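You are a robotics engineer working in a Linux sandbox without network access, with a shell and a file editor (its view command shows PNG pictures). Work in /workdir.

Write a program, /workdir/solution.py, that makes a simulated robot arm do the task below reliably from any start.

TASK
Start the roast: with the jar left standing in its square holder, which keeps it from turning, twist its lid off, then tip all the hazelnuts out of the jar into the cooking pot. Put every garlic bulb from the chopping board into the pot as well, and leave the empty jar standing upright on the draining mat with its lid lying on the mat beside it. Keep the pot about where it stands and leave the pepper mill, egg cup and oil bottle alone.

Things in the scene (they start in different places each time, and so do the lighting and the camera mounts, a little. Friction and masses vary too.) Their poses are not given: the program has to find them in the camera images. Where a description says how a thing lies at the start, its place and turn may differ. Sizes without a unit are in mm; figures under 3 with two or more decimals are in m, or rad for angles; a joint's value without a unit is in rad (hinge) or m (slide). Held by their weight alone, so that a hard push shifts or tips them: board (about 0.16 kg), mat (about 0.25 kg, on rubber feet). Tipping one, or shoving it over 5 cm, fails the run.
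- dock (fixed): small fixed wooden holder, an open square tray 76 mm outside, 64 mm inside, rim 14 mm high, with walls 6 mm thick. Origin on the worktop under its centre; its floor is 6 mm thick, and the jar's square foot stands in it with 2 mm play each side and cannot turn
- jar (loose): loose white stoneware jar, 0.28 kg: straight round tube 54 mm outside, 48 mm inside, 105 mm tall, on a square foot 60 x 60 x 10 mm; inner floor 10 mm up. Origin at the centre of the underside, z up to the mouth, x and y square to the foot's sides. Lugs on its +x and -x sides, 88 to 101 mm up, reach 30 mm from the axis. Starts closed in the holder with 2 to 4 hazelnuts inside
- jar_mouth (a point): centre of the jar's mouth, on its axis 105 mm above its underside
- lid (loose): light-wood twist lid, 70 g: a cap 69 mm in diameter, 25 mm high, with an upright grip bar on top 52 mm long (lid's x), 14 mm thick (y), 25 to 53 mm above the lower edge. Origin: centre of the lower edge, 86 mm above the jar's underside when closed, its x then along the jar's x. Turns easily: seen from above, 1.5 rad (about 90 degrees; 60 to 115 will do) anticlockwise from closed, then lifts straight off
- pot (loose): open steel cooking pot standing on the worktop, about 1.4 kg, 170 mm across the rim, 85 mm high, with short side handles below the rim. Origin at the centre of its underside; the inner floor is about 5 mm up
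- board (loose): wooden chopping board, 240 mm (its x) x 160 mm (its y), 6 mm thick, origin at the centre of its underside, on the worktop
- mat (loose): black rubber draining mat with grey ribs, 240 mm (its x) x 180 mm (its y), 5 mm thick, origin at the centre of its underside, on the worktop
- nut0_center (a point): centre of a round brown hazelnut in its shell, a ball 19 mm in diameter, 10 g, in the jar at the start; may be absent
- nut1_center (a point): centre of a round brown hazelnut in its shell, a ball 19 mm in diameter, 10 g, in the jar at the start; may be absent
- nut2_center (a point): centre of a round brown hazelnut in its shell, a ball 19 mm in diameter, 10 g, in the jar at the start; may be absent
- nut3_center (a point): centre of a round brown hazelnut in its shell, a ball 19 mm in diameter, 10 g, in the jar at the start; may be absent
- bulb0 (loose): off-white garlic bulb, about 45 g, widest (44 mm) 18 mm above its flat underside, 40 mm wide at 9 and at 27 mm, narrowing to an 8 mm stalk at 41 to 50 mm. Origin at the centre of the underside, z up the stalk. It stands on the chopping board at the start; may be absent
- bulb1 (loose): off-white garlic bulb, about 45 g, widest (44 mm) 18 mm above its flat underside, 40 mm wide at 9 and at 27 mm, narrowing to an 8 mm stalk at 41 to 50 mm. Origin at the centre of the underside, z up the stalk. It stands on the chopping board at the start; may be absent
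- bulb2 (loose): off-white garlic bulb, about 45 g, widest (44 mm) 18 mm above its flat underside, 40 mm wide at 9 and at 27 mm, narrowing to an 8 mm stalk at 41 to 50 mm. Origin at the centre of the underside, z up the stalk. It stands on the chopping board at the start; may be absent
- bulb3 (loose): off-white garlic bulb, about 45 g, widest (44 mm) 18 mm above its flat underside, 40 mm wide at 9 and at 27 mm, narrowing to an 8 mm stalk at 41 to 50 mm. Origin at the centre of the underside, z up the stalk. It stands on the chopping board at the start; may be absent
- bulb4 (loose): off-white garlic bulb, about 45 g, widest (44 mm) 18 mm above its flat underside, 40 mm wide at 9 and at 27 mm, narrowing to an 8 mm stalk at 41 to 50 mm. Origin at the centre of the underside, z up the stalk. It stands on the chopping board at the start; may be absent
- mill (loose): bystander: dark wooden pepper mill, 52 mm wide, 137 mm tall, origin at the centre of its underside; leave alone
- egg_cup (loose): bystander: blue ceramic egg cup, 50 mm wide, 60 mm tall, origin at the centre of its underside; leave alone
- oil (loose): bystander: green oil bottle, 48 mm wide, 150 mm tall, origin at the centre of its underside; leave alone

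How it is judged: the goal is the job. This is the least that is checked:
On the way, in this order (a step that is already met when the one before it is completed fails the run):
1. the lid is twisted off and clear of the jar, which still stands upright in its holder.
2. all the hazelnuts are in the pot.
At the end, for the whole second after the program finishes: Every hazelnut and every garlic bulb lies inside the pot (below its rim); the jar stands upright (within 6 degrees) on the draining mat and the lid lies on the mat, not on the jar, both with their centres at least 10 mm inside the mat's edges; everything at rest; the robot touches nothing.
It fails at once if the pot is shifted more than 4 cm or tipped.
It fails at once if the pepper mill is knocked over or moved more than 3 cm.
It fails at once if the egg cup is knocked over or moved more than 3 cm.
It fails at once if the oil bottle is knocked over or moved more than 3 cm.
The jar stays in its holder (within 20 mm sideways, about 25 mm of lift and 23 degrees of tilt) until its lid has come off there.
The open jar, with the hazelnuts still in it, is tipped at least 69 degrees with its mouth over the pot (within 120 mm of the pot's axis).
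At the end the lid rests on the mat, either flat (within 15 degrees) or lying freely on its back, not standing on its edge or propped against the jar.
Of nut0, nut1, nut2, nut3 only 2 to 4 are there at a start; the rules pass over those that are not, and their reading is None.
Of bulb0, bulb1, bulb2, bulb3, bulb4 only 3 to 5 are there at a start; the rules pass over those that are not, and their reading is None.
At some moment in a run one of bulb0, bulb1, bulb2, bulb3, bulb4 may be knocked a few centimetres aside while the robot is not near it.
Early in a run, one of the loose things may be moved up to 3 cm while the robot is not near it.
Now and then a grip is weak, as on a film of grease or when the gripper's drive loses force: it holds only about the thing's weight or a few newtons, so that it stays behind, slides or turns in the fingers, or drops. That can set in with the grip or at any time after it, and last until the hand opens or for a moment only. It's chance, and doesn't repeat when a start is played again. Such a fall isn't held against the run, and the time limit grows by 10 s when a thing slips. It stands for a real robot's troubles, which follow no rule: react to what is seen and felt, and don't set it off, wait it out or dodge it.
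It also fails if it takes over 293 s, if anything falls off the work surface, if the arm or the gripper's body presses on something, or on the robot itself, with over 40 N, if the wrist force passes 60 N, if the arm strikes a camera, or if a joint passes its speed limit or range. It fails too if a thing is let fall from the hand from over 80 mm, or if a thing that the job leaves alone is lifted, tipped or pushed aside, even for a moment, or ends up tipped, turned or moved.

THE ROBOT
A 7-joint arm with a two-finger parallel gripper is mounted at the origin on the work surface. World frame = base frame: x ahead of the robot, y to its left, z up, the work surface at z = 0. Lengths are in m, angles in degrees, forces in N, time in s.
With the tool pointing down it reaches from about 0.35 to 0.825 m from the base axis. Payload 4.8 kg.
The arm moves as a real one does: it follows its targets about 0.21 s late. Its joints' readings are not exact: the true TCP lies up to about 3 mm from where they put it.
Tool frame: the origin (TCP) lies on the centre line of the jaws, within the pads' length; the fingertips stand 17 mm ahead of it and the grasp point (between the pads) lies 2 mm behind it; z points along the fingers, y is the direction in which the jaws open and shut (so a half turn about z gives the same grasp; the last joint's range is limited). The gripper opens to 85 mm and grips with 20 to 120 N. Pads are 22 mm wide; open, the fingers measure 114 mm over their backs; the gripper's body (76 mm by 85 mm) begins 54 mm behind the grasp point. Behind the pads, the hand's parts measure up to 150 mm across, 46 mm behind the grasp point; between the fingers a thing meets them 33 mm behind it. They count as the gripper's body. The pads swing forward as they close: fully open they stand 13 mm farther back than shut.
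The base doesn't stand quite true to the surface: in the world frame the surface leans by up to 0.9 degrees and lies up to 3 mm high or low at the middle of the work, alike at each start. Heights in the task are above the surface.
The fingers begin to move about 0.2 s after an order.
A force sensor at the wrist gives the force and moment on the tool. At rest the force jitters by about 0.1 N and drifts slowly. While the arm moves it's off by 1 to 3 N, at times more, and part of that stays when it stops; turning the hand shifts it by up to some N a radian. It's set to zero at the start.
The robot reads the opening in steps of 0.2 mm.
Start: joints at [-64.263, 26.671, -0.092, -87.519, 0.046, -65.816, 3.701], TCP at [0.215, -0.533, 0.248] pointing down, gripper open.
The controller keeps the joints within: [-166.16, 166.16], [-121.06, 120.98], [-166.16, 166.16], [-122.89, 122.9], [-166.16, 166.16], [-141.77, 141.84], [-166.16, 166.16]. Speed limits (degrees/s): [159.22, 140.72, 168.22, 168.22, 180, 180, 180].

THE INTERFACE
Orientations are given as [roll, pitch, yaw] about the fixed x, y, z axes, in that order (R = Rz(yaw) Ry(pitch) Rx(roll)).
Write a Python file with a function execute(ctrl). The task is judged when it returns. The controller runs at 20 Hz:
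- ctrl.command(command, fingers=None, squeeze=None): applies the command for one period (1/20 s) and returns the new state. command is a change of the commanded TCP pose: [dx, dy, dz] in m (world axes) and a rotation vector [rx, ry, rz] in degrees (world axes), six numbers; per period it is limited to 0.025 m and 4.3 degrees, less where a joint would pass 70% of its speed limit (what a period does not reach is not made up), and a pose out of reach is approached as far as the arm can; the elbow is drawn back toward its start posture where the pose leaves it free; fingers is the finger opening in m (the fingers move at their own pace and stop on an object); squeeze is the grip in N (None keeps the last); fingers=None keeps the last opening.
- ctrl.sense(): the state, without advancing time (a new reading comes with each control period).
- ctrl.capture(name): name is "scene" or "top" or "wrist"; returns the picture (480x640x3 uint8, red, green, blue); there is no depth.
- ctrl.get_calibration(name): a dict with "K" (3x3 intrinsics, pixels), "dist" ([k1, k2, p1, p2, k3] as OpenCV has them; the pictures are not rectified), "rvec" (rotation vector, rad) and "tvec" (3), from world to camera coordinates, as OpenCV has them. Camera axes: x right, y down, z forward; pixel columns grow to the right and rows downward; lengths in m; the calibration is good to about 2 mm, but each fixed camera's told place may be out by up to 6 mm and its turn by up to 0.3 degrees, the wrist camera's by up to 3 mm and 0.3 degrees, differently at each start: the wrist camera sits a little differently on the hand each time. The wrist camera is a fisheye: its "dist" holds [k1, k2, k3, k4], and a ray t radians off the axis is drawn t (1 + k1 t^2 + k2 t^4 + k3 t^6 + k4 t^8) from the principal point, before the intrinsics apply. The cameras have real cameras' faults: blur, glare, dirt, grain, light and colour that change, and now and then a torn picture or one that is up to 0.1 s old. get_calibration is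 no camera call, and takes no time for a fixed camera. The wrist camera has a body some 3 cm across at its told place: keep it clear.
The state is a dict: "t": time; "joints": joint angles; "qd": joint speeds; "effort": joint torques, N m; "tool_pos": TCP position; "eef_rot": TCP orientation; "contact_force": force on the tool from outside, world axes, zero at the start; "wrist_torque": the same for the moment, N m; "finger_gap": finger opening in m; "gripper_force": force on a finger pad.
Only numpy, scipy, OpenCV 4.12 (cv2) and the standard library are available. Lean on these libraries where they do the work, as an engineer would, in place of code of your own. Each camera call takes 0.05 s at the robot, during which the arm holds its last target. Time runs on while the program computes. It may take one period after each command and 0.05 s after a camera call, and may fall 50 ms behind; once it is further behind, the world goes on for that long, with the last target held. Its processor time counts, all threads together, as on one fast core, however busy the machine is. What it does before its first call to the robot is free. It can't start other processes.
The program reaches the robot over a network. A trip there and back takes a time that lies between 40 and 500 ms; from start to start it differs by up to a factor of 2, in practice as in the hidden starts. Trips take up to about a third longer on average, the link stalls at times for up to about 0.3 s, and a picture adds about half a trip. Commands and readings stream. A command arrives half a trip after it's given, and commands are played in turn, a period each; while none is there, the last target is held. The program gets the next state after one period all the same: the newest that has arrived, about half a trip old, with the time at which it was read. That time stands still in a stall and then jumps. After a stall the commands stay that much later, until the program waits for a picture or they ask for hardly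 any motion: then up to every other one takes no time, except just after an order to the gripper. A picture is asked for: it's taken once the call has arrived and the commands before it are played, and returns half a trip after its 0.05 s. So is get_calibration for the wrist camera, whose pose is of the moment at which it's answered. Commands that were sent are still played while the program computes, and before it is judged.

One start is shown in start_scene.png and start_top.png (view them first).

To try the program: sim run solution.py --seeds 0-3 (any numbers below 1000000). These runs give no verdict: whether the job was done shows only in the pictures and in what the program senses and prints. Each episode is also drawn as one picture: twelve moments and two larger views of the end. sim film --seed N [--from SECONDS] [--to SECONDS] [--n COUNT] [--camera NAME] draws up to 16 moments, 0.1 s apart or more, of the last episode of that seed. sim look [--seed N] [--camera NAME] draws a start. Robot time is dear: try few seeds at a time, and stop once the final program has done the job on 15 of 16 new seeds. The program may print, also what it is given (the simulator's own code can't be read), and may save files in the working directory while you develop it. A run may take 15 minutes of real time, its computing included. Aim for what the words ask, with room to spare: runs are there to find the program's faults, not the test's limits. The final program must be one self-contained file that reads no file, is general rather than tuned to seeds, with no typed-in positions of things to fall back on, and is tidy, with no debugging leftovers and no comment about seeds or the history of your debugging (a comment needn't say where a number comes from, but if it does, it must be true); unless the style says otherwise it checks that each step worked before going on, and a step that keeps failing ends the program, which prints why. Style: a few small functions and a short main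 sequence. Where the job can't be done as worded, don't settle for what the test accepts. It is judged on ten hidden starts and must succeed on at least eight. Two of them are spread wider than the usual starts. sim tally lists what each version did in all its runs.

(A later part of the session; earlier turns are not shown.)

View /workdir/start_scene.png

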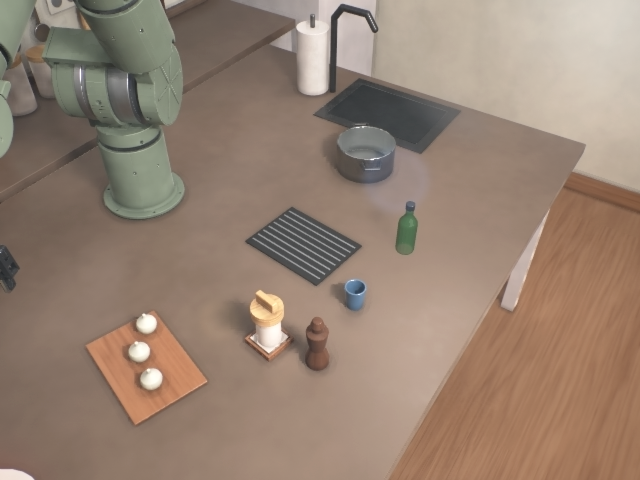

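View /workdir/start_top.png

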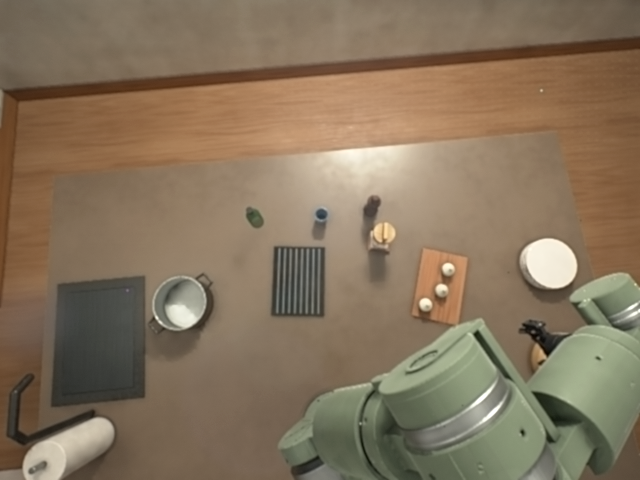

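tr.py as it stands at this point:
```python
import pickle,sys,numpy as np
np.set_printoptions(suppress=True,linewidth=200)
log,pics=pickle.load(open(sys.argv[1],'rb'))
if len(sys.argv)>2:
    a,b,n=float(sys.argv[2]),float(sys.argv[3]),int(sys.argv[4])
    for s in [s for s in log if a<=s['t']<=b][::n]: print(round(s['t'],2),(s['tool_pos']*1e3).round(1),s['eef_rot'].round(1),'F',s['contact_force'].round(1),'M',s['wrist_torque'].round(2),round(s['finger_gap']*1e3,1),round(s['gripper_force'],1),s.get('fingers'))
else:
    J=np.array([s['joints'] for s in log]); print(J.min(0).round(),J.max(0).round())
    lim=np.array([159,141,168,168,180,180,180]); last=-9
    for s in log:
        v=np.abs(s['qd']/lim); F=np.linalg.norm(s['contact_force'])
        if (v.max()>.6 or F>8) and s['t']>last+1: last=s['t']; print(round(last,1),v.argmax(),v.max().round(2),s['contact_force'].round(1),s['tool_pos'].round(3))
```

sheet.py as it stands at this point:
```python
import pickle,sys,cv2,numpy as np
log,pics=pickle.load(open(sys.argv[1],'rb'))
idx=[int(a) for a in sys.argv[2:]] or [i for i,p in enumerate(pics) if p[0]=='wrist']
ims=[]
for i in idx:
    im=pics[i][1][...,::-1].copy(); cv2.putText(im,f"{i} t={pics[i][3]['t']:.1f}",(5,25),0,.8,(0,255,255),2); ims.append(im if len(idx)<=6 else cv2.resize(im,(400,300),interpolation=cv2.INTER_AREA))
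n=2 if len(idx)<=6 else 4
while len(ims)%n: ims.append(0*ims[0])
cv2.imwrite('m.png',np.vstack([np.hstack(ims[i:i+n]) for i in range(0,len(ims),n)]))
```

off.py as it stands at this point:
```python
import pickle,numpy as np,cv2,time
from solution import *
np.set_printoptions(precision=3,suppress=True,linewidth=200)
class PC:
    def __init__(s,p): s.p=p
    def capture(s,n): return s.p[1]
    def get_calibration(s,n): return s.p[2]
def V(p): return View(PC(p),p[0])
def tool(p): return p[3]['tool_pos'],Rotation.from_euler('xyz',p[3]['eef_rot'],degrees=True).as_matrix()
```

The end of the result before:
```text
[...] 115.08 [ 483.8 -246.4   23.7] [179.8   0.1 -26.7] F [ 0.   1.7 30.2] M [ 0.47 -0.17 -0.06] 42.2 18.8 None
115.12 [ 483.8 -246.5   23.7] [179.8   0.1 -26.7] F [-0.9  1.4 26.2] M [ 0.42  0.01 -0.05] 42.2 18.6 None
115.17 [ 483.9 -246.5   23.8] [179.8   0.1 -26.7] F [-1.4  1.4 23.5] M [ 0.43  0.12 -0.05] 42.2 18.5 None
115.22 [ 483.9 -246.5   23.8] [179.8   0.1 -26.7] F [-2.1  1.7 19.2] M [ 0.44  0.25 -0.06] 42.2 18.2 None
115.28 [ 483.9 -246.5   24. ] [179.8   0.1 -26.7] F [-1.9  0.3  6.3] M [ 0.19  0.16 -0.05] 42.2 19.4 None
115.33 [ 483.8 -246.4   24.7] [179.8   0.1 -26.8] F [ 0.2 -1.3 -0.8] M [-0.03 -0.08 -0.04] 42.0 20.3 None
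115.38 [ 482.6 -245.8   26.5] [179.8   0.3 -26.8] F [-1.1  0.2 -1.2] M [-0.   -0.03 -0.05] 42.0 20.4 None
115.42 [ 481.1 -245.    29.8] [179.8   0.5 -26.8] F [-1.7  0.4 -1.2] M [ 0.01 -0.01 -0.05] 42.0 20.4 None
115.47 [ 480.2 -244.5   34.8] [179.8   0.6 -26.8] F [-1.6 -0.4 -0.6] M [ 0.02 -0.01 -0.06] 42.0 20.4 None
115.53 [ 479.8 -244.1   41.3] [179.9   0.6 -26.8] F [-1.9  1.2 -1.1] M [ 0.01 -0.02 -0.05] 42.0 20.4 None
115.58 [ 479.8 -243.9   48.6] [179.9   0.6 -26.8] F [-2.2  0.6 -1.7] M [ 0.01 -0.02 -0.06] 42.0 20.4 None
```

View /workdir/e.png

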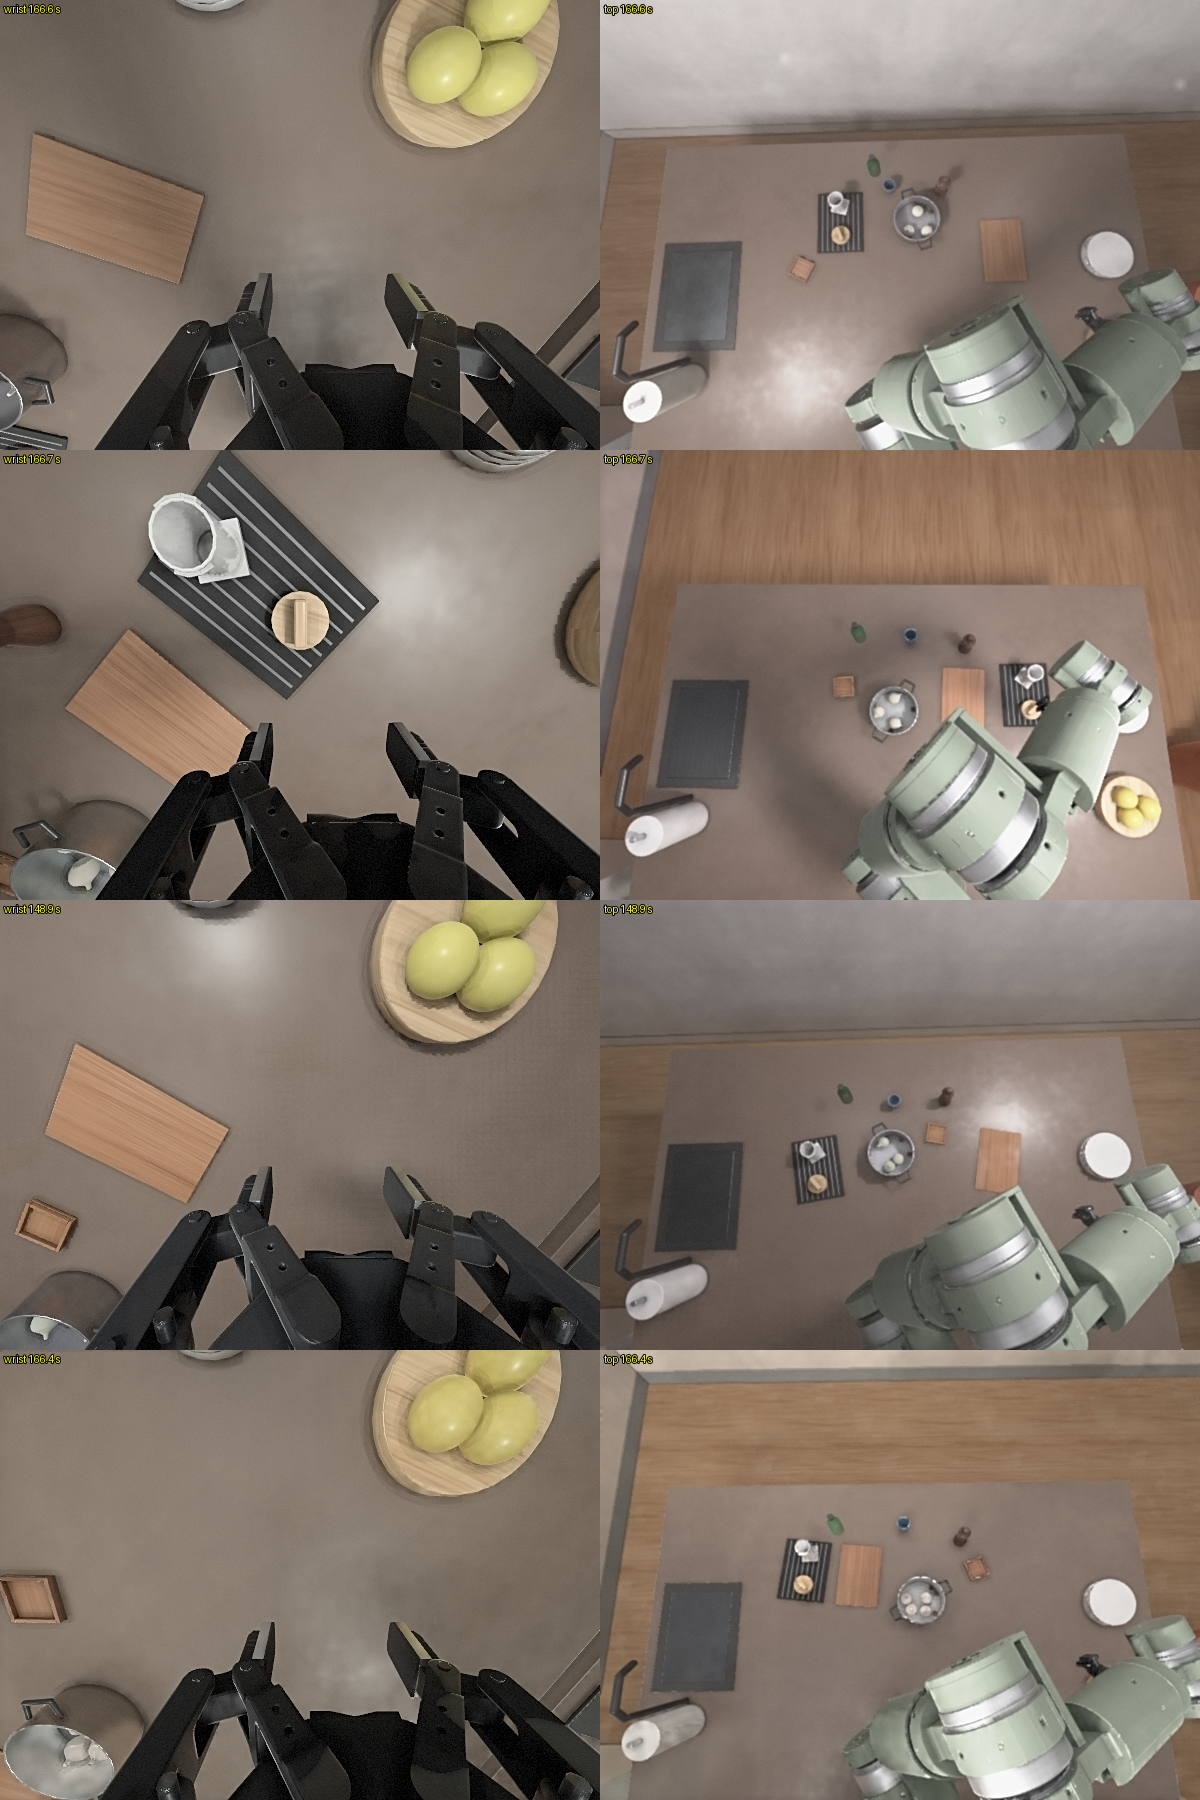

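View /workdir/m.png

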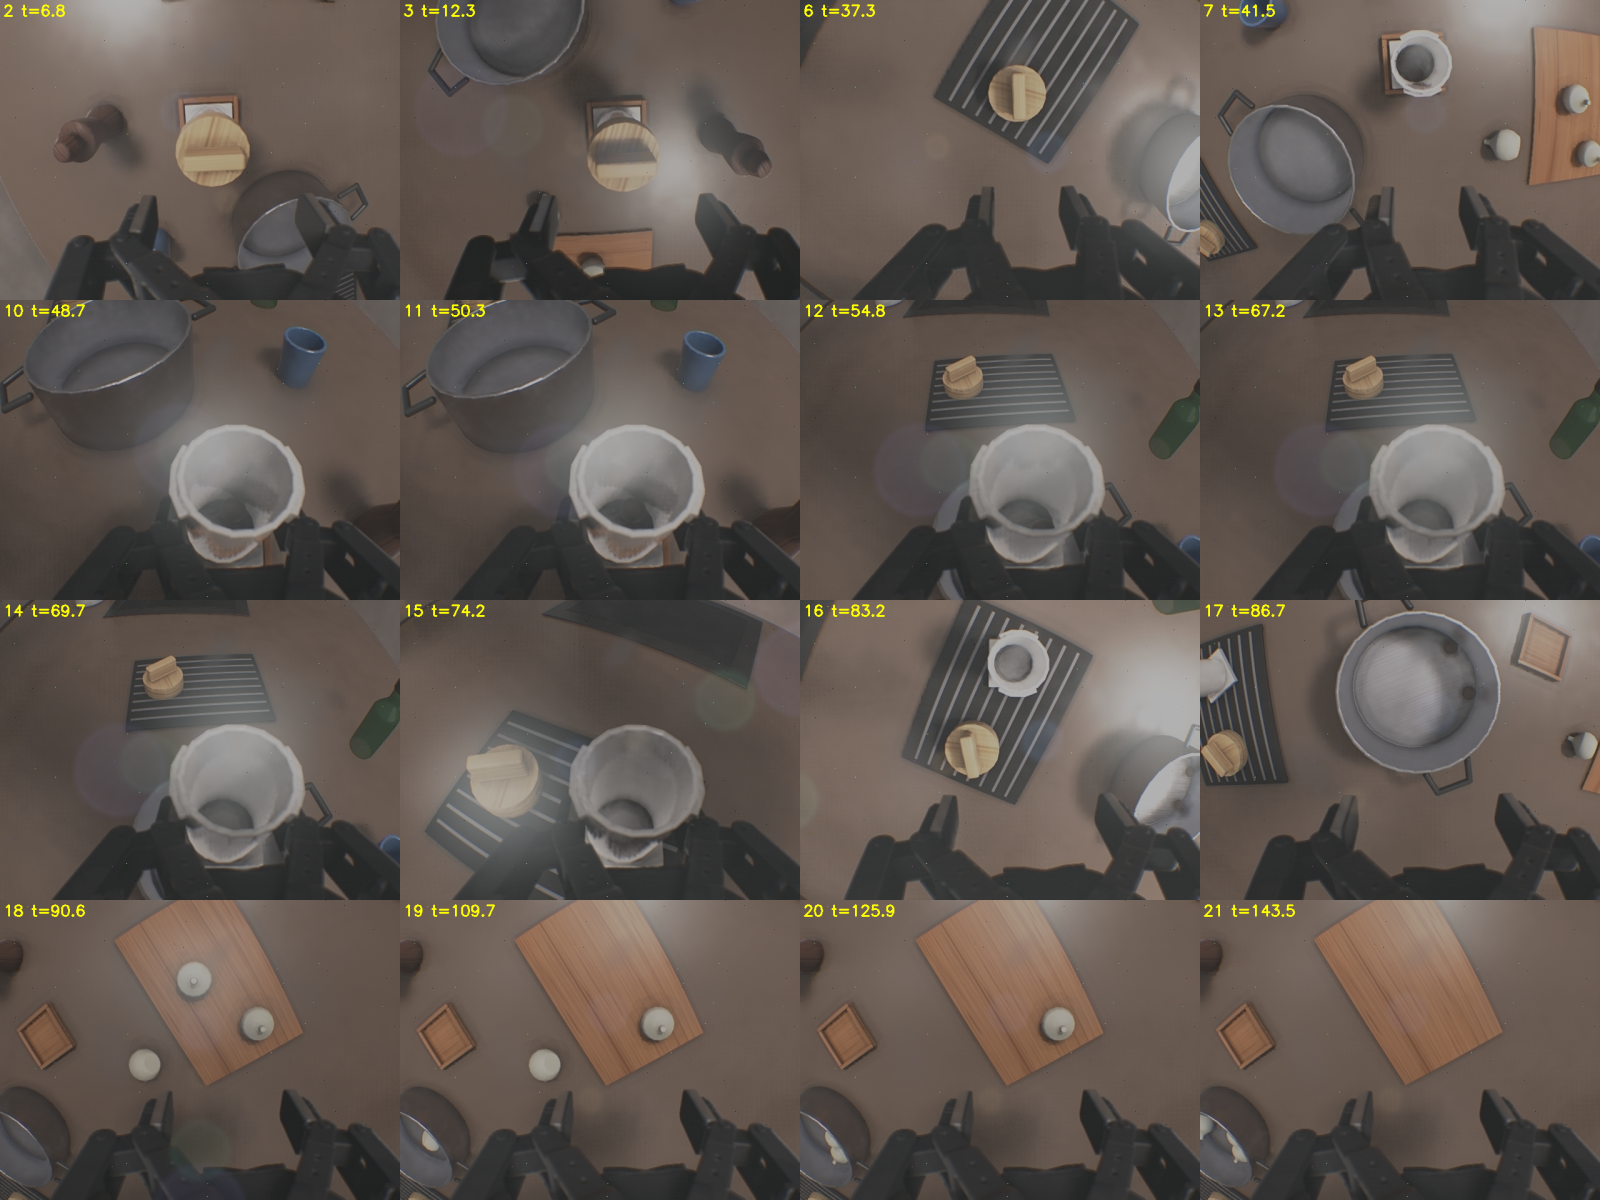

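```bash
cd /workdir; python3 tr.py d/r1799221511988.pkl 52.4 57 3; echo; python3 tr.py d/r1799221511988.pkl 65.6 69.5 2; echo;python3 tr.py d/r1799221511988.pkl 110.8 112.3 2; echo; python3 tr.py d/r1799221511988.pkl 92.4 95 3; python3 sheet.py d/r1799221511988.pkl 10 11 12 13 14 7
```

View /workdir/m.png

```text
52.43 [523.6 237.9  66.6] [-179.3  -50.2   94.2] F [ 0.6 -1.4 -0.9] M [-0.47 -0.01 -0.04] 85.0 0.0 None
52.58 [524.2 239.2  65.6] [-179.6  -50.2   94.4] F [ 0.5 -1.4 -0.7] M [-0.45 -0.01 -0.05] 85.0 0.0 None
52.73 [524.5 240.   65.7] [-179.7  -50.2   94.6] F [ 0.5 -1.8 -0.9] M [-0.46 -0.01 -0.04] 85.0 0.0 None
52.88 [524.6 240.5  65.9] [-179.8  -50.2   94.6] F [ 0.3 -1.5 -0.7] M [-0.46 -0.01 -0.03] 85.0 0.0 None
53.03 [524.7 241.   66. ] [-179.8  -50.2   94.7] F [-0.2 -1.7 -0.7] M [-0.46 -0.01 -0.04] 67.0 0.0 None
53.18 [524.9 241.5  66.2] [-179.9  -50.2   94.8] F [-0.8 -2.3  0.5] M [-0.38  0.07  0.11] 52.1 33.9 None
53.33 [524.9 241.5  66.2] [-179.9  -50.2   94.8] F [-1.8 -0.   8.6] M [1.04 0.19 0.27] 52.1 34.2 None
53.48 [525.  241.5  66.2] [-179.9  -50.2   94.7] F [-3.4 -2.  13.2] M [1.47 0.45 0.51] 52.1 34.7 None
53.63 [525.1 241.5  66.2] [-179.9  -50.2   94.7] F [-4.6 -2.1 15.7] M [1.77 0.62 0.67] 52.1 34.9 None
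53.98 [525.1 241.5  66.1] [-179.9  -50.2   94.7] F [-7.8 -4.6 23.8] M [2.57 1.13 1.21] 52.1 35.6 None
54.13 [525.1 241.5  66.1] [-179.9  -50.2   94.7] F [-8.7 -5.3 26.4] M [2.85 1.28 1.33] 52.1 35.9 None
54.28 [525.1 241.5  66.2] [-179.9  -50.2   94.6] F [-1.9 -4.  20.2] M [2.15 0.21 0.4 ] 52.1 35.5 None
54.43 [525.1 241.5  66.2] [-179.8  -50.2   94.6] F [ 0.8  0.1 10.6] M [ 1.33 -0.33 -0.06] 52.1 34.5 None
54.58 [524.9 241.4  66.2] [-179.8  -50.2   94.6] F [ 1.1 -0.8  1. ] M [-0.06 -0.3  -0.15] 52.1 33.8 None
54.73 [524.4 240.8  67.6] [-179.5  -50.2   94.3] F [ 0.5 -1.8 -4.5] M [-0.96 -0.04 -0.03] 51.7 69.4 None
54.88 [524.8 240.5  70.1] [-179.7  -50.2   94.5] F [ 0.3 -0.2 -4.8] M [-0.7  -0.    0.02] 51.7 69.5 None
55.23 [524.7 240.3  71.5] [-179.8  -50.1   94.7] F [ 0.9  2.  -4.4] M [-0.32 -0.15 -0.04] 51.7 69.3 0.085
55.38 [524.6 240.2  71.6] [-179.8  -50.2   94.7] F [ 1.1  2.6 -4.4] M [-0.21 -0.16 -0.03] 51.7 69.3 None
55.53 [524.5 239.9  71.5] [-179.8  -50.1   94.6] F [ 0.5 -1.9 -1.2] M [-0.46 -0.01 -0.04] 63.4 0.0 None
55.68 [524.7 240.   71.6] [-179.7  -50.2   94.5] F [ 0.3 -1.9 -0.8] M [-0.45 -0.01 -0.03] 83.7 0.0 None
55.83 [524.6 240.   71.6] [-179.7  -50.2   94.5] F [ 0.4 -1.6 -1.1] M [-0.46 -0.02 -0.04] 85.0 0.0 None
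55.98 [524.  240.3  71.8] [-179.6  -50.2   94.5] F [ 0.4 -1.8 -1.1] M [-0.46 -0.01 -0.04] 85.0 0.0 None
56.13 [523.3 239.8  74.2] [-179.4  -50.3   94.4] F [-0.2 -1.9 -1.7] M [-0.48 -0.01 -0.03] 85.0 0.0 None
56.28 [523.4 238.7  81.8] [-179.4  -50.4   94.4] F [ 0.3 -1.8 -0.8] M [-0.46  0.   -0.04] 85.0 0.0 None
56.43 [524.5 234.8  93. ] [-179.6  -50.4   94.4] F [-0.2 -1.1 -1.3] M [-0.47 -0.02 -0.05] 85.0 0.0 None
56.58 [524.2 229.1 108.7] [-179.3  -50.3   94.2] F [-0.8 -2.2 -2. ] M [-0.5  -0.02 -0.05] 85.0 0.0 None
56.73 [524.7 226.3 136.7] [-179.2  -50.4   94. ] F [ 0.7 -3.1 -1.2] M [-0.47 -0.01 -0.04] 85.0 0.0 None
56.88 [527.3 224.  170.3] [-180.   -50.2   94.5] F [-0.1 -2.1  0.1] M [-0.43  0.   -0.03] 85.0 0.0 None

65.63 [530.2 226.7  86.7] [179.4 -49.7  94.7] F [ 0.6 -2.8 -1. ] M [-0.45 -0.   -0.04] 85.0 0.0 None
65.73 [528.3 230.   78.3] [179.9 -49.7  94.4] F [-0.  -1.9  0.1] M [-0.47 -0.01 -0.04] 85.0 0.0 None
65.83 [526.4 234.6  71.4] [-179.8  -49.9   94.3] F [ 0.5 -1.6 -1.7] M [-0.46 -0.01 -0.03] 85.0 0.0 None
65.93 [525.4 238.   67.1] [-179.6  -50.    94.3] F [ 1.  -1.5 -0.8] M [-0.46 -0.01 -0.03] 85.0 0.0 None
66.03 [525.5 239.4  65.4] [-179.8  -50.    94.5] F [-0.  -1.6 -0.8] M [-0.47 -0.   -0.04] 85.0 0.0 None
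66.13 [526.7 239.7  65.4] [180.  -49.9  94.7] F [ 0.8 -1.6 -0.9] M [-0.45 -0.01 -0.04] 85.0 0.0 None
66.23 [527.7 239.7  65.5] [179.8 -49.9  94.8] F [ 0.7 -1.5 -0.3] M [-0.47 -0.02 -0.04] 85.0 0.0 0
66.33 [527.9 239.8  65.5] [179.7 -49.9  94.8] F [ 0.5 -1.5 -0.7] M [-0.47 -0.01 -0.04] 85.0 0.0 None
66.43 [527.9 239.9  65.5] [179.7 -49.9  94.8] F [ 0.3 -1.4 -0.6] M [-0.47 -0.01 -0.04] 85.0 0.0 None
66.53 [527.9 239.9  65.5] [179.7 -49.9  94.8] F [ 0.2 -1.5 -0.9] M [-0.47  0.   -0.04] 73.8 0.0 None
66.63 [527.9 239.9  65.5] [179.7 -49.9  94.8] F [ 0.2 -1.5 -0.9] M [-0.47 -0.01 -0.04] 59.9 0.0 None
66.73 [526.7 240.3  66. ] [179.9 -50.   94.8] F [-33.4 -17.7  22.3] M [0.63 5.38 5.24] 52.3 27.0 None
66.83 [526.7 240.3  66. ] [179.9 -50.   94.8] F [-33.5 -17.6  22.2] M [0.61 5.37 5.23] 52.3 27.0 None
66.93 [526.7 240.3  66. ] [179.9 -50.   94.8] F [-33.3 -17.4  22.1] M [0.62 5.37 5.23] 52.3 27.0 None
67.03 [526.7 240.3  66. ] [179.9 -50.   94.8] F [-33.3 -17.3  21.9] M [0.61 5.37 5.23] 52.3 27.0 None
67.13 [526.7 240.3  66. ] [179.9 -50.   94.8] F [-33.4 -17.4  22.3] M [0.61 5.37 5.23] 52.3 27.0 None
67.23 [526.7 240.3  66. ] [179.9 -50.   94.8] F [-33.2 -17.5  22.2] M [0.61 5.37 5.23] 52.3 27.0 None
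67.53 [526.7 240.3  66. ] [179.9 -50.   94.8] F [-33.3 -17.5  22. ] M [0.61 5.37 5.23] 52.3 27.0 None
67.63 [526.7 240.3  66. ] [179.9 -50.   94.8] F [-33.4 -17.6  22.2] M [0.62 5.37 5.22] 52.3 27.0 None
67.73 [526.7 240.3  66. ] [179.9 -50.   94.8] F [-33.3 -17.3  22.2] M [0.62 5.38 5.23] 52.3 27.0 None
67.83 [526.7 240.3  66. ] [179.9 -50.   94.8] F [-33.2 -17.3  22.2] M [0.62 5.37 5.23] 52.3 27.0 None
67.93 [526.7 240.3  66. ] [179.9 -50.   94.8] F [-33.2 -17.3  22.2] M [0.62 5.38 5.22] 52.3 27.0 None
68.03 [526.7 240.3  66. ] [180.  -50.   94.7] F [-32.3 -16.1  18.9] M [0.34 5.22 5.09] 52.3 27.4 None
68.13 [527.  240.4  66.4] [-180.   -50.    94.6] F [-26.7  -9.   -0.8] M [-1.57  4.63  4.35] 52.3 30.8 None
68.23 [527.2 240.8  67.1] [180.  -49.9  94.7] F [-24.8  -5.2  -8.7] M [-2.28  4.33  4.  ] 52.3 33.6 0
68.33 [527.1 241.   67.7] [-180.   -50.    94.6] F [-29.5  -6.9  -9.7] M [-2.72  5.2   4.76] 51.5 66.9 None
68.43 [527.1 241.1  68. ] [180.  -50.   94.7] F [-29.2  -6.7  -9.6] M [-2.63  5.13  4.68] 51.5 66.9 None
68.53 [527.1 241.1  68. ] [-180.   -50.    94.6] F [-28.3  -6.8  -8.9] M [-2.56  4.99  4.56] 51.5 66.9 None
68.83 [527.1 241.2  68.1] [-180.   -50.    94.7] F [-28.3  -7.1  -8.6] M [-2.56  4.96  4.53] 51.5 67.0 None
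68.93 [527.  241.2  68.1] [-180.   -50.    94.6] F [-28.   -7.2  -8.4] M [-2.56  4.95  4.53] 51.5 67.0 None
69.03 [527.1 241.2  68.1] [-180.   -50.    94.7] F [-28.9  -6.6  -9.4] M [-2.66  5.08  4.63] 51.5 66.8 None
69.13 [527.  241.4  69. ] [-179.9  -50.    94.6] F [-26.2  -4.9  -9.2] M [-2.3   4.6   4.19] 51.5 66.5 None
69.23 [527.1 241.6  70.9] [-180.   -50.    94.7] F [-27.7  -6.6  -9.6] M [-2.63  4.88  4.51] 51.5 66.7 None
69.33 [527.4 241.8  73.8] [-179.9  -50.    94.6] F [-28.6  -6.5  -8.9] M [-2.58  5.19  4.45] 51.5 67.3 None
69.43 [529.5 241.5  77.2] [179.5 -49.9  95.1] F [ 1.4 -1.9 -3.8] M [-0.95 -0.13 -0.11] 51.5 65.4 None

110.83 [ 483.5 -246.    46.4] [179.8   0.1 -26.8] F [-0.7 -2.1  0.4] M [ 0.   -0.01 -0.05] 68.1 0.0 None
110.92 [ 483.1 -245.9   38.5] [179.8   0.2 -26.8] F [-1.2 -0.7 -0.1] M [ 0.   -0.03 -0.05] 68.1 0.0 None
111.03 [ 483.2 -245.9   32.4] [179.8   0.2 -26.8] F [-0.6 -0.8  0.7] M [ 0.   -0.02 -0.05] 68.1 0.0 None
111.12 [ 483.2 -246.    28. ] [179.8   0.1 -26.8] F [-0.6 -0.6  0.8] M [ 0.01 -0.03 -0.06] 68.1 0.0 None
111.22 [ 483.2 -246.    25.3] [179.8   0.1 -26.8] F [-1.2 -0.5  0.2] M [ 0.   -0.02 -0.05] 68.1 0.0 None
111.33 [ 483.5 -246.1   24.5] [179.8   0.1 -26.8] F [-1.  -0.6  0.2] M [ 0.   -0.03 -0.05] 68.1 0.0 None
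111.42 [ 483.7 -246.1   24.3] [179.8   0.  -26.8] F [-1.2 -0.8  0.4] M [-0.   -0.03 -0.05] 68.1 0.0 0
111.53 [ 483.8 -246.1   24.2] [179.8   0.  -26.8] F [-1.1 -0.7  0.7] M [ 0.   -0.03 -0.05] 68.1 0.0 None
111.62 [ 483.8 -246.1   24.1] [179.8   0.  -26.8] F [-0.9 -0.5  0.3] M [ 0.   -0.02 -0.06] 68.1 0.0 None
111.72 [ 483.6 -246.1   23.9] [179.8   0.  -26.8] F [-1.1 -0.7  0.1] M [-0.   -0.02 -0.06] 56.2 0.0 None
111.83 [ 483.6 -246.1   23.9] [179.8   0.  -26.8] F [-2.3  0.7 16. ] M [ 0.33  0.3  -0.05] 42.2 18.1 None
111.92 [ 483.6 -246.2   23.9] [179.8   0.  -26.8] F [-3.1  3.  19.2] M [ 0.69  0.4  -0.06] 42.2 18.2 None
112.03 [ 483.6 -246.2   23.9] [179.8   0.1 -26.8] F [-4.4  3.7 20.9] M [ 0.88  0.6  -0.05] 42.2 18.3 0
112.12 [ 483.7 -246.2   23.9] [179.8   0.1 -26.8] F [-5.3  4.3 23. ] M [ 1.05  0.78 -0.06] 42.2 18.5 None
112.22 [ 483.8 -246.3   23.9] [179.8   0.1 -26.7] F [-4.8  4.4 24.3] M [ 1.03  0.7  -0.05] 42.2 18.5 None

92.42 [ 564.6 -449.5   86.7] [180.  -50.   51.8] F [ 0.3 -1.7 -3.9] M [-0.72  0.64 -0.04] 51.5 64.6 None
92.58 [ 564.6 -449.6   86.6] [180.  -50.   51.8] F [ 0.3 -1.9 -3.9] M [-0.71  0.64 -0.04] 51.5 64.6 None
92.72 [ 564.8 -450.    86.3] [179.8 -49.9  51.9] F [-0.3 -1.8 -4.2] M [-0.72  0.64 -0.03] 51.5 64.6 None
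92.88 [ 565.  -450.8   86. ] [179.7 -49.8  52. ] F [-0.  -1.7 -4. ] M [-0.7   0.63 -0.04] 51.5 64.6 None
93.03 [ 565.1 -450.9   83.4] [179.7 -49.8  51.9] F [-0.3 -1.7 -3.4] M [-0.7   0.63 -0.05] 51.5 64.6 None
93.17 [ 564.7 -449.9   78. ] [180.  -50.   51.8] F [ 0.8 -2.2 -3.7] M [-0.72  0.65 -0.03] 51.5 64.6 None
93.33 [ 564.5 -449.2   73.6] [-179.9  -50.    51.7] F [-0.3 -1.3 -3.8] M [-0.72  0.64 -0.03] 51.5 64.6 None
93.47 [ 564.5 -449.3   71.1] [-179.9  -50.    51.7] F [ 0. -1. -4.] M [-0.72  0.64 -0.03] 51.5 64.6 None
93.62 [ 564.6 -449.4   68.8] [-180.   -50.    51.8] F [-0.  -0.9 -4.3] M [-0.72  0.64 -0.04] 51.5 64.6 None
93.78 [ 564.5 -449.1   65.8] [-180.   -50.    51.8] F [ 0.2 -1.6 -3.7] M [-0.72  0.64 -0.04] 51.5 64.6 None
93.92 [ 564.4 -448.8   63. ] [-179.9  -50.    51.7] F [ 0.  -1.6 -4.2] M [-0.72  0.64 -0.03] 51.5 64.6 None
94.08 [ 564.6 -448.6   62.7] [-179.9  -50.1   51.8] F [-6.3 -1.3 10.2] M [0.63 0.3  0.64] 51.5 65.8 None
94.22 [ 564.5 -448.7   62.6] [-180.   -50.1   51.8] F [-6.2  2.  10.3] M [1.06 0.32 0.84] 51.5 65.7 None
94.38 [ 564.5 -448.8   62.7] [-180.   -50.1   51.9] F [-5.4  2.4  7.9] M [0.98 0.43 0.8 ] 51.5 65.6 None
94.53 [ 564.8 -449.3   62.4] [179.9 -50.   52. ] F [ 0.5 -1.6 -0.7] M [-0.35  0.35 -0.04] 56.2 0.0 None
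94.67 [ 564.9 -449.9   62.3] [179.8 -50.   52. ] F [ 0.1 -1.5 -0.5] M [-0.35  0.34 -0.04] 77.2 0.0 None
94.83 [ 564.7 -449.9   61.9] [179.8 -50.   52. ] F [ 0.2 -1.3 -0.5] M [-0.34  0.33 -0.04] 85.0 0.0 None
94.97 [ 564.7 -449.9   61.7] [179.9 -50.   51.8] F [-0.1 -1.4 -0.3] M [-0.34  0.34 -0.03] 85.0 0.0 None
```

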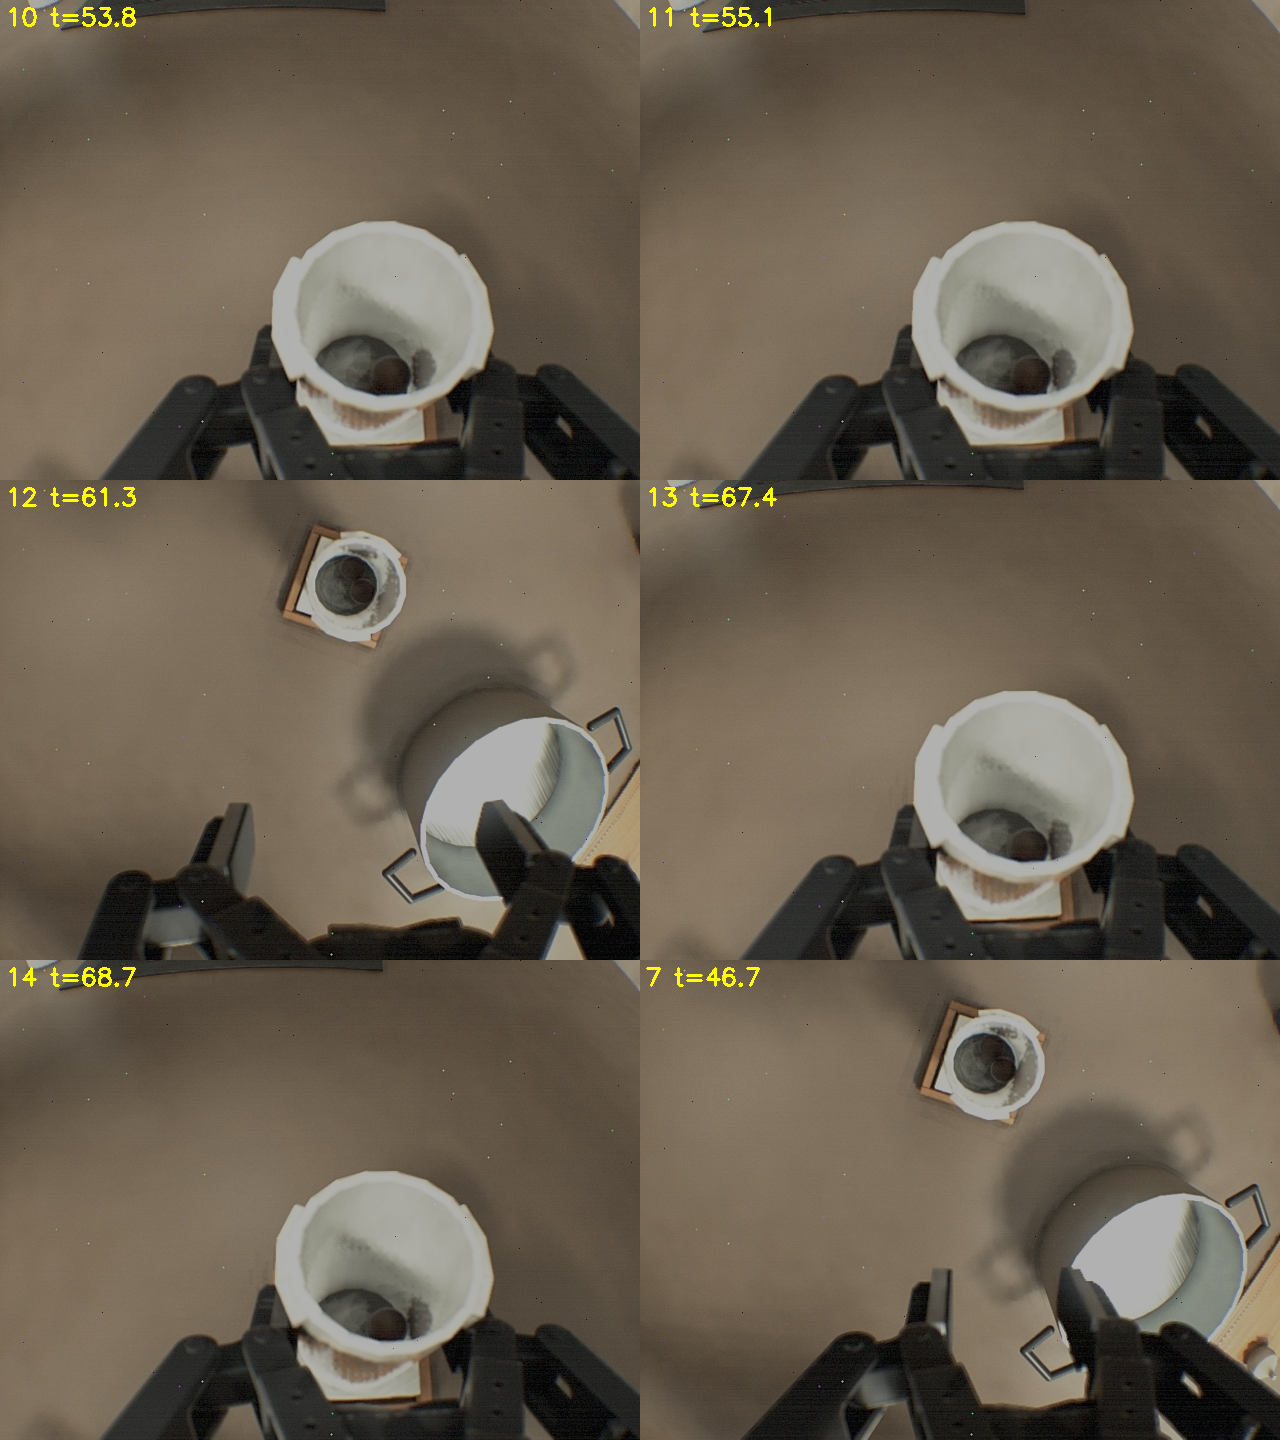

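```bash
cd /workdir; cat > t2.py <<'E'
from off import *
import glob
E=[]
for f in sorted(glob.glob('d/r*.pkl'))[1:]:
    log,pics=pickle.load(open(f,'rb'))
    c=log[0]['tool_pos']+np.cumsum([s['cmd'][:3] for s in log],0); P=np.array([s['tool_pos'] for s in log]); T=np.array([s['t'] for s in log])
    still=np.array([np.abs(s['cmd']).max()<1e-9 for s in log]); F=np.array([np.linalg.norm(s['contact_force']) for s in log])
    i=1
    while i<len(log):
        if still[i] and not still[i-1]:
            j=i
            while j<len(log) and still[j]: j+=1
            if j-i>=9 and F[i:j].max()<5: E.append([np.linalg.norm(P[i+n]-c[i+n])*1e3 if i+n<j else np.nan for n in range(0,40,2)])
            i=j
        i+=1
    tr=[np.round(s['cmd'][:3]*1e3,1).tolist() for k,s in enumerate(log[1:-1],1) if not still[k] and still[k-3:k].all() and np.linalg.norm(s['cmd'][:3])>.0004 and np.linalg.norm(log[k+1]['cmd'][:3])<.4*np.linalg.norm(s['cmd'][:3])]
    print(tr)
E=np.array(E); print(np.nanmedian(E,0).round(1)); print(np.nanpercentile(E,90,0).round(1)); print((~np.isnan(E)).sum(0))
ims=[]
for f in sorted(glob.glob('d/r*.pkl'))[1:]:
    log,pics=pickle.load(open(f,'rb'))
    k=Kitchen.__new__(Kitchen); views=[V(pics[0]),V(pics[1])]
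    pot=locate(views,SHAPES['pot'],scan(views,SHAPES['pot'])[0].at,.012)
    p=min((p for p in pics if p[0]=='wrist' and abs(p[3]['eef_rot'][1])<5),key=lambda p:apart(p[3]['tool_pos'],pot.at)); v=V(p)
    m=locate([v],SHAPES['pot'],pot.at,.03); im=p[1][...,::-1].copy(); print(m.at-pot.at,m.score)
    for P,_ in SHAPES['pot']:
        for u in v.outline(P+m.at)[0]: cv2.circle(im,tuple(int(x) for x in u),1,(0,0,255),-1)
    c=v.project(m.at+.05*UP)[0].astype(int); a=cv2.getRectSubPix(im,(360,360),(float(c[0]),float(c[1])))
    mill=[m for m in scan(views,SHAPES['mill']) if m.at[1]<-.08][0]; mill=locate(views,SHAPES['mill'],mill.at,.012); row=[a]
    for i in (0,1,[i for i,p in enumerate(pics) if p[0]=='scene'][2]):
        v=V(pics[i]); im=cv2.resize(pics[i][1][...,::-1],None,fx=4,fy=4,interpolation=cv2.INTER_CUBIC)
        for u in v.outline(SHAPES['mill'][0][0]+mill.at)[0]: cv2.circle(im,tuple(int(x*4+1.5) for x in u),1,(0,0,255),-1)
        c=v.project(mill.at+.07*UP)[0]*4; row.append(cv2.getRectSubPix(im,(300,360),(float(c[0]),float(c[1]))))
    ims.append(np.hstack(row))
cv2.imwrite('m.png',np.vstack(ims))
E
python3 t2.py 2>&1 | grep -v Warn
```

View /workdir/m.png

```text
[[-0.1, 0.4, -0.7], [-1.0, 0.3, -1.3], [0.6, -0.4, 1.4], [-0.3, 2.2, -2.3], [0.3, -2.3, 2.2], [-0.9, -0.1, -0.7], [0.3, -0.0, 0.7]]
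[[-0.1, 0.4, -0.6], [-1.2, 0.6, -0.1], [2.8, -1.7, -0.0], [-1.6, 1.2, 0.2], [-0.5, -1.1, -0.4], [-0.3, 0.9, 0.4], [-1.2, -0.2, -1.8], [2.0, 0.4, 1.9]]
[[-0.1, 0.4, -0.6], [-0.9, -0.0, -0.7], [0.5, -0.0, -0.1], [0.3, 0.0, 0.5], [-0.1, 0.0, -1.1], [0.1, -0.0, 1.1], [-0.1, -1.5, -0.7], [0.4, 1.0, 1.2]]
[[-0.1, 0.4, -0.5], [0.1, 0.3, -0.4], [1.1, -2.1, -1.2], [-1.5, 1.3, 1.3], [0.5, 0.6, 0.5], [-0.8, -0.2, -0.1], [1.2, 1.6, 0.1], [-0.5, -1.4, -0.2], [-1.1, -0.8, -0.7], [1.7, -0.0, -0.5], [-0.7, 0.8, 1.3]]
[17.   7.   3.4  2.5  1.9  1.9  1.5  1.6  1.5  1.2  1.   1.   0.9  0.9  0.8  0.8  0.8  0.8  0.8  0.8]
[24.2 11.5  6.4  4.3  3.8  3.3  3.   2.9  3.3  3.4  3.1  2.8  2.4  1.7  1.2  1.1  1.   0.9  0.9  0.9]
[131 131 131 131 131 117 110  97  93  89  83  79  78  77  77  75  74  71  52  38]
[-0.002 -0.002  0.   ] 0.34589338
[-0.007  0.004  0.   ] 0.41118225
[-0.007  0.003  0.   ] 0.39449915
[-0.007  0.006  0.   ] 0.33480135
```

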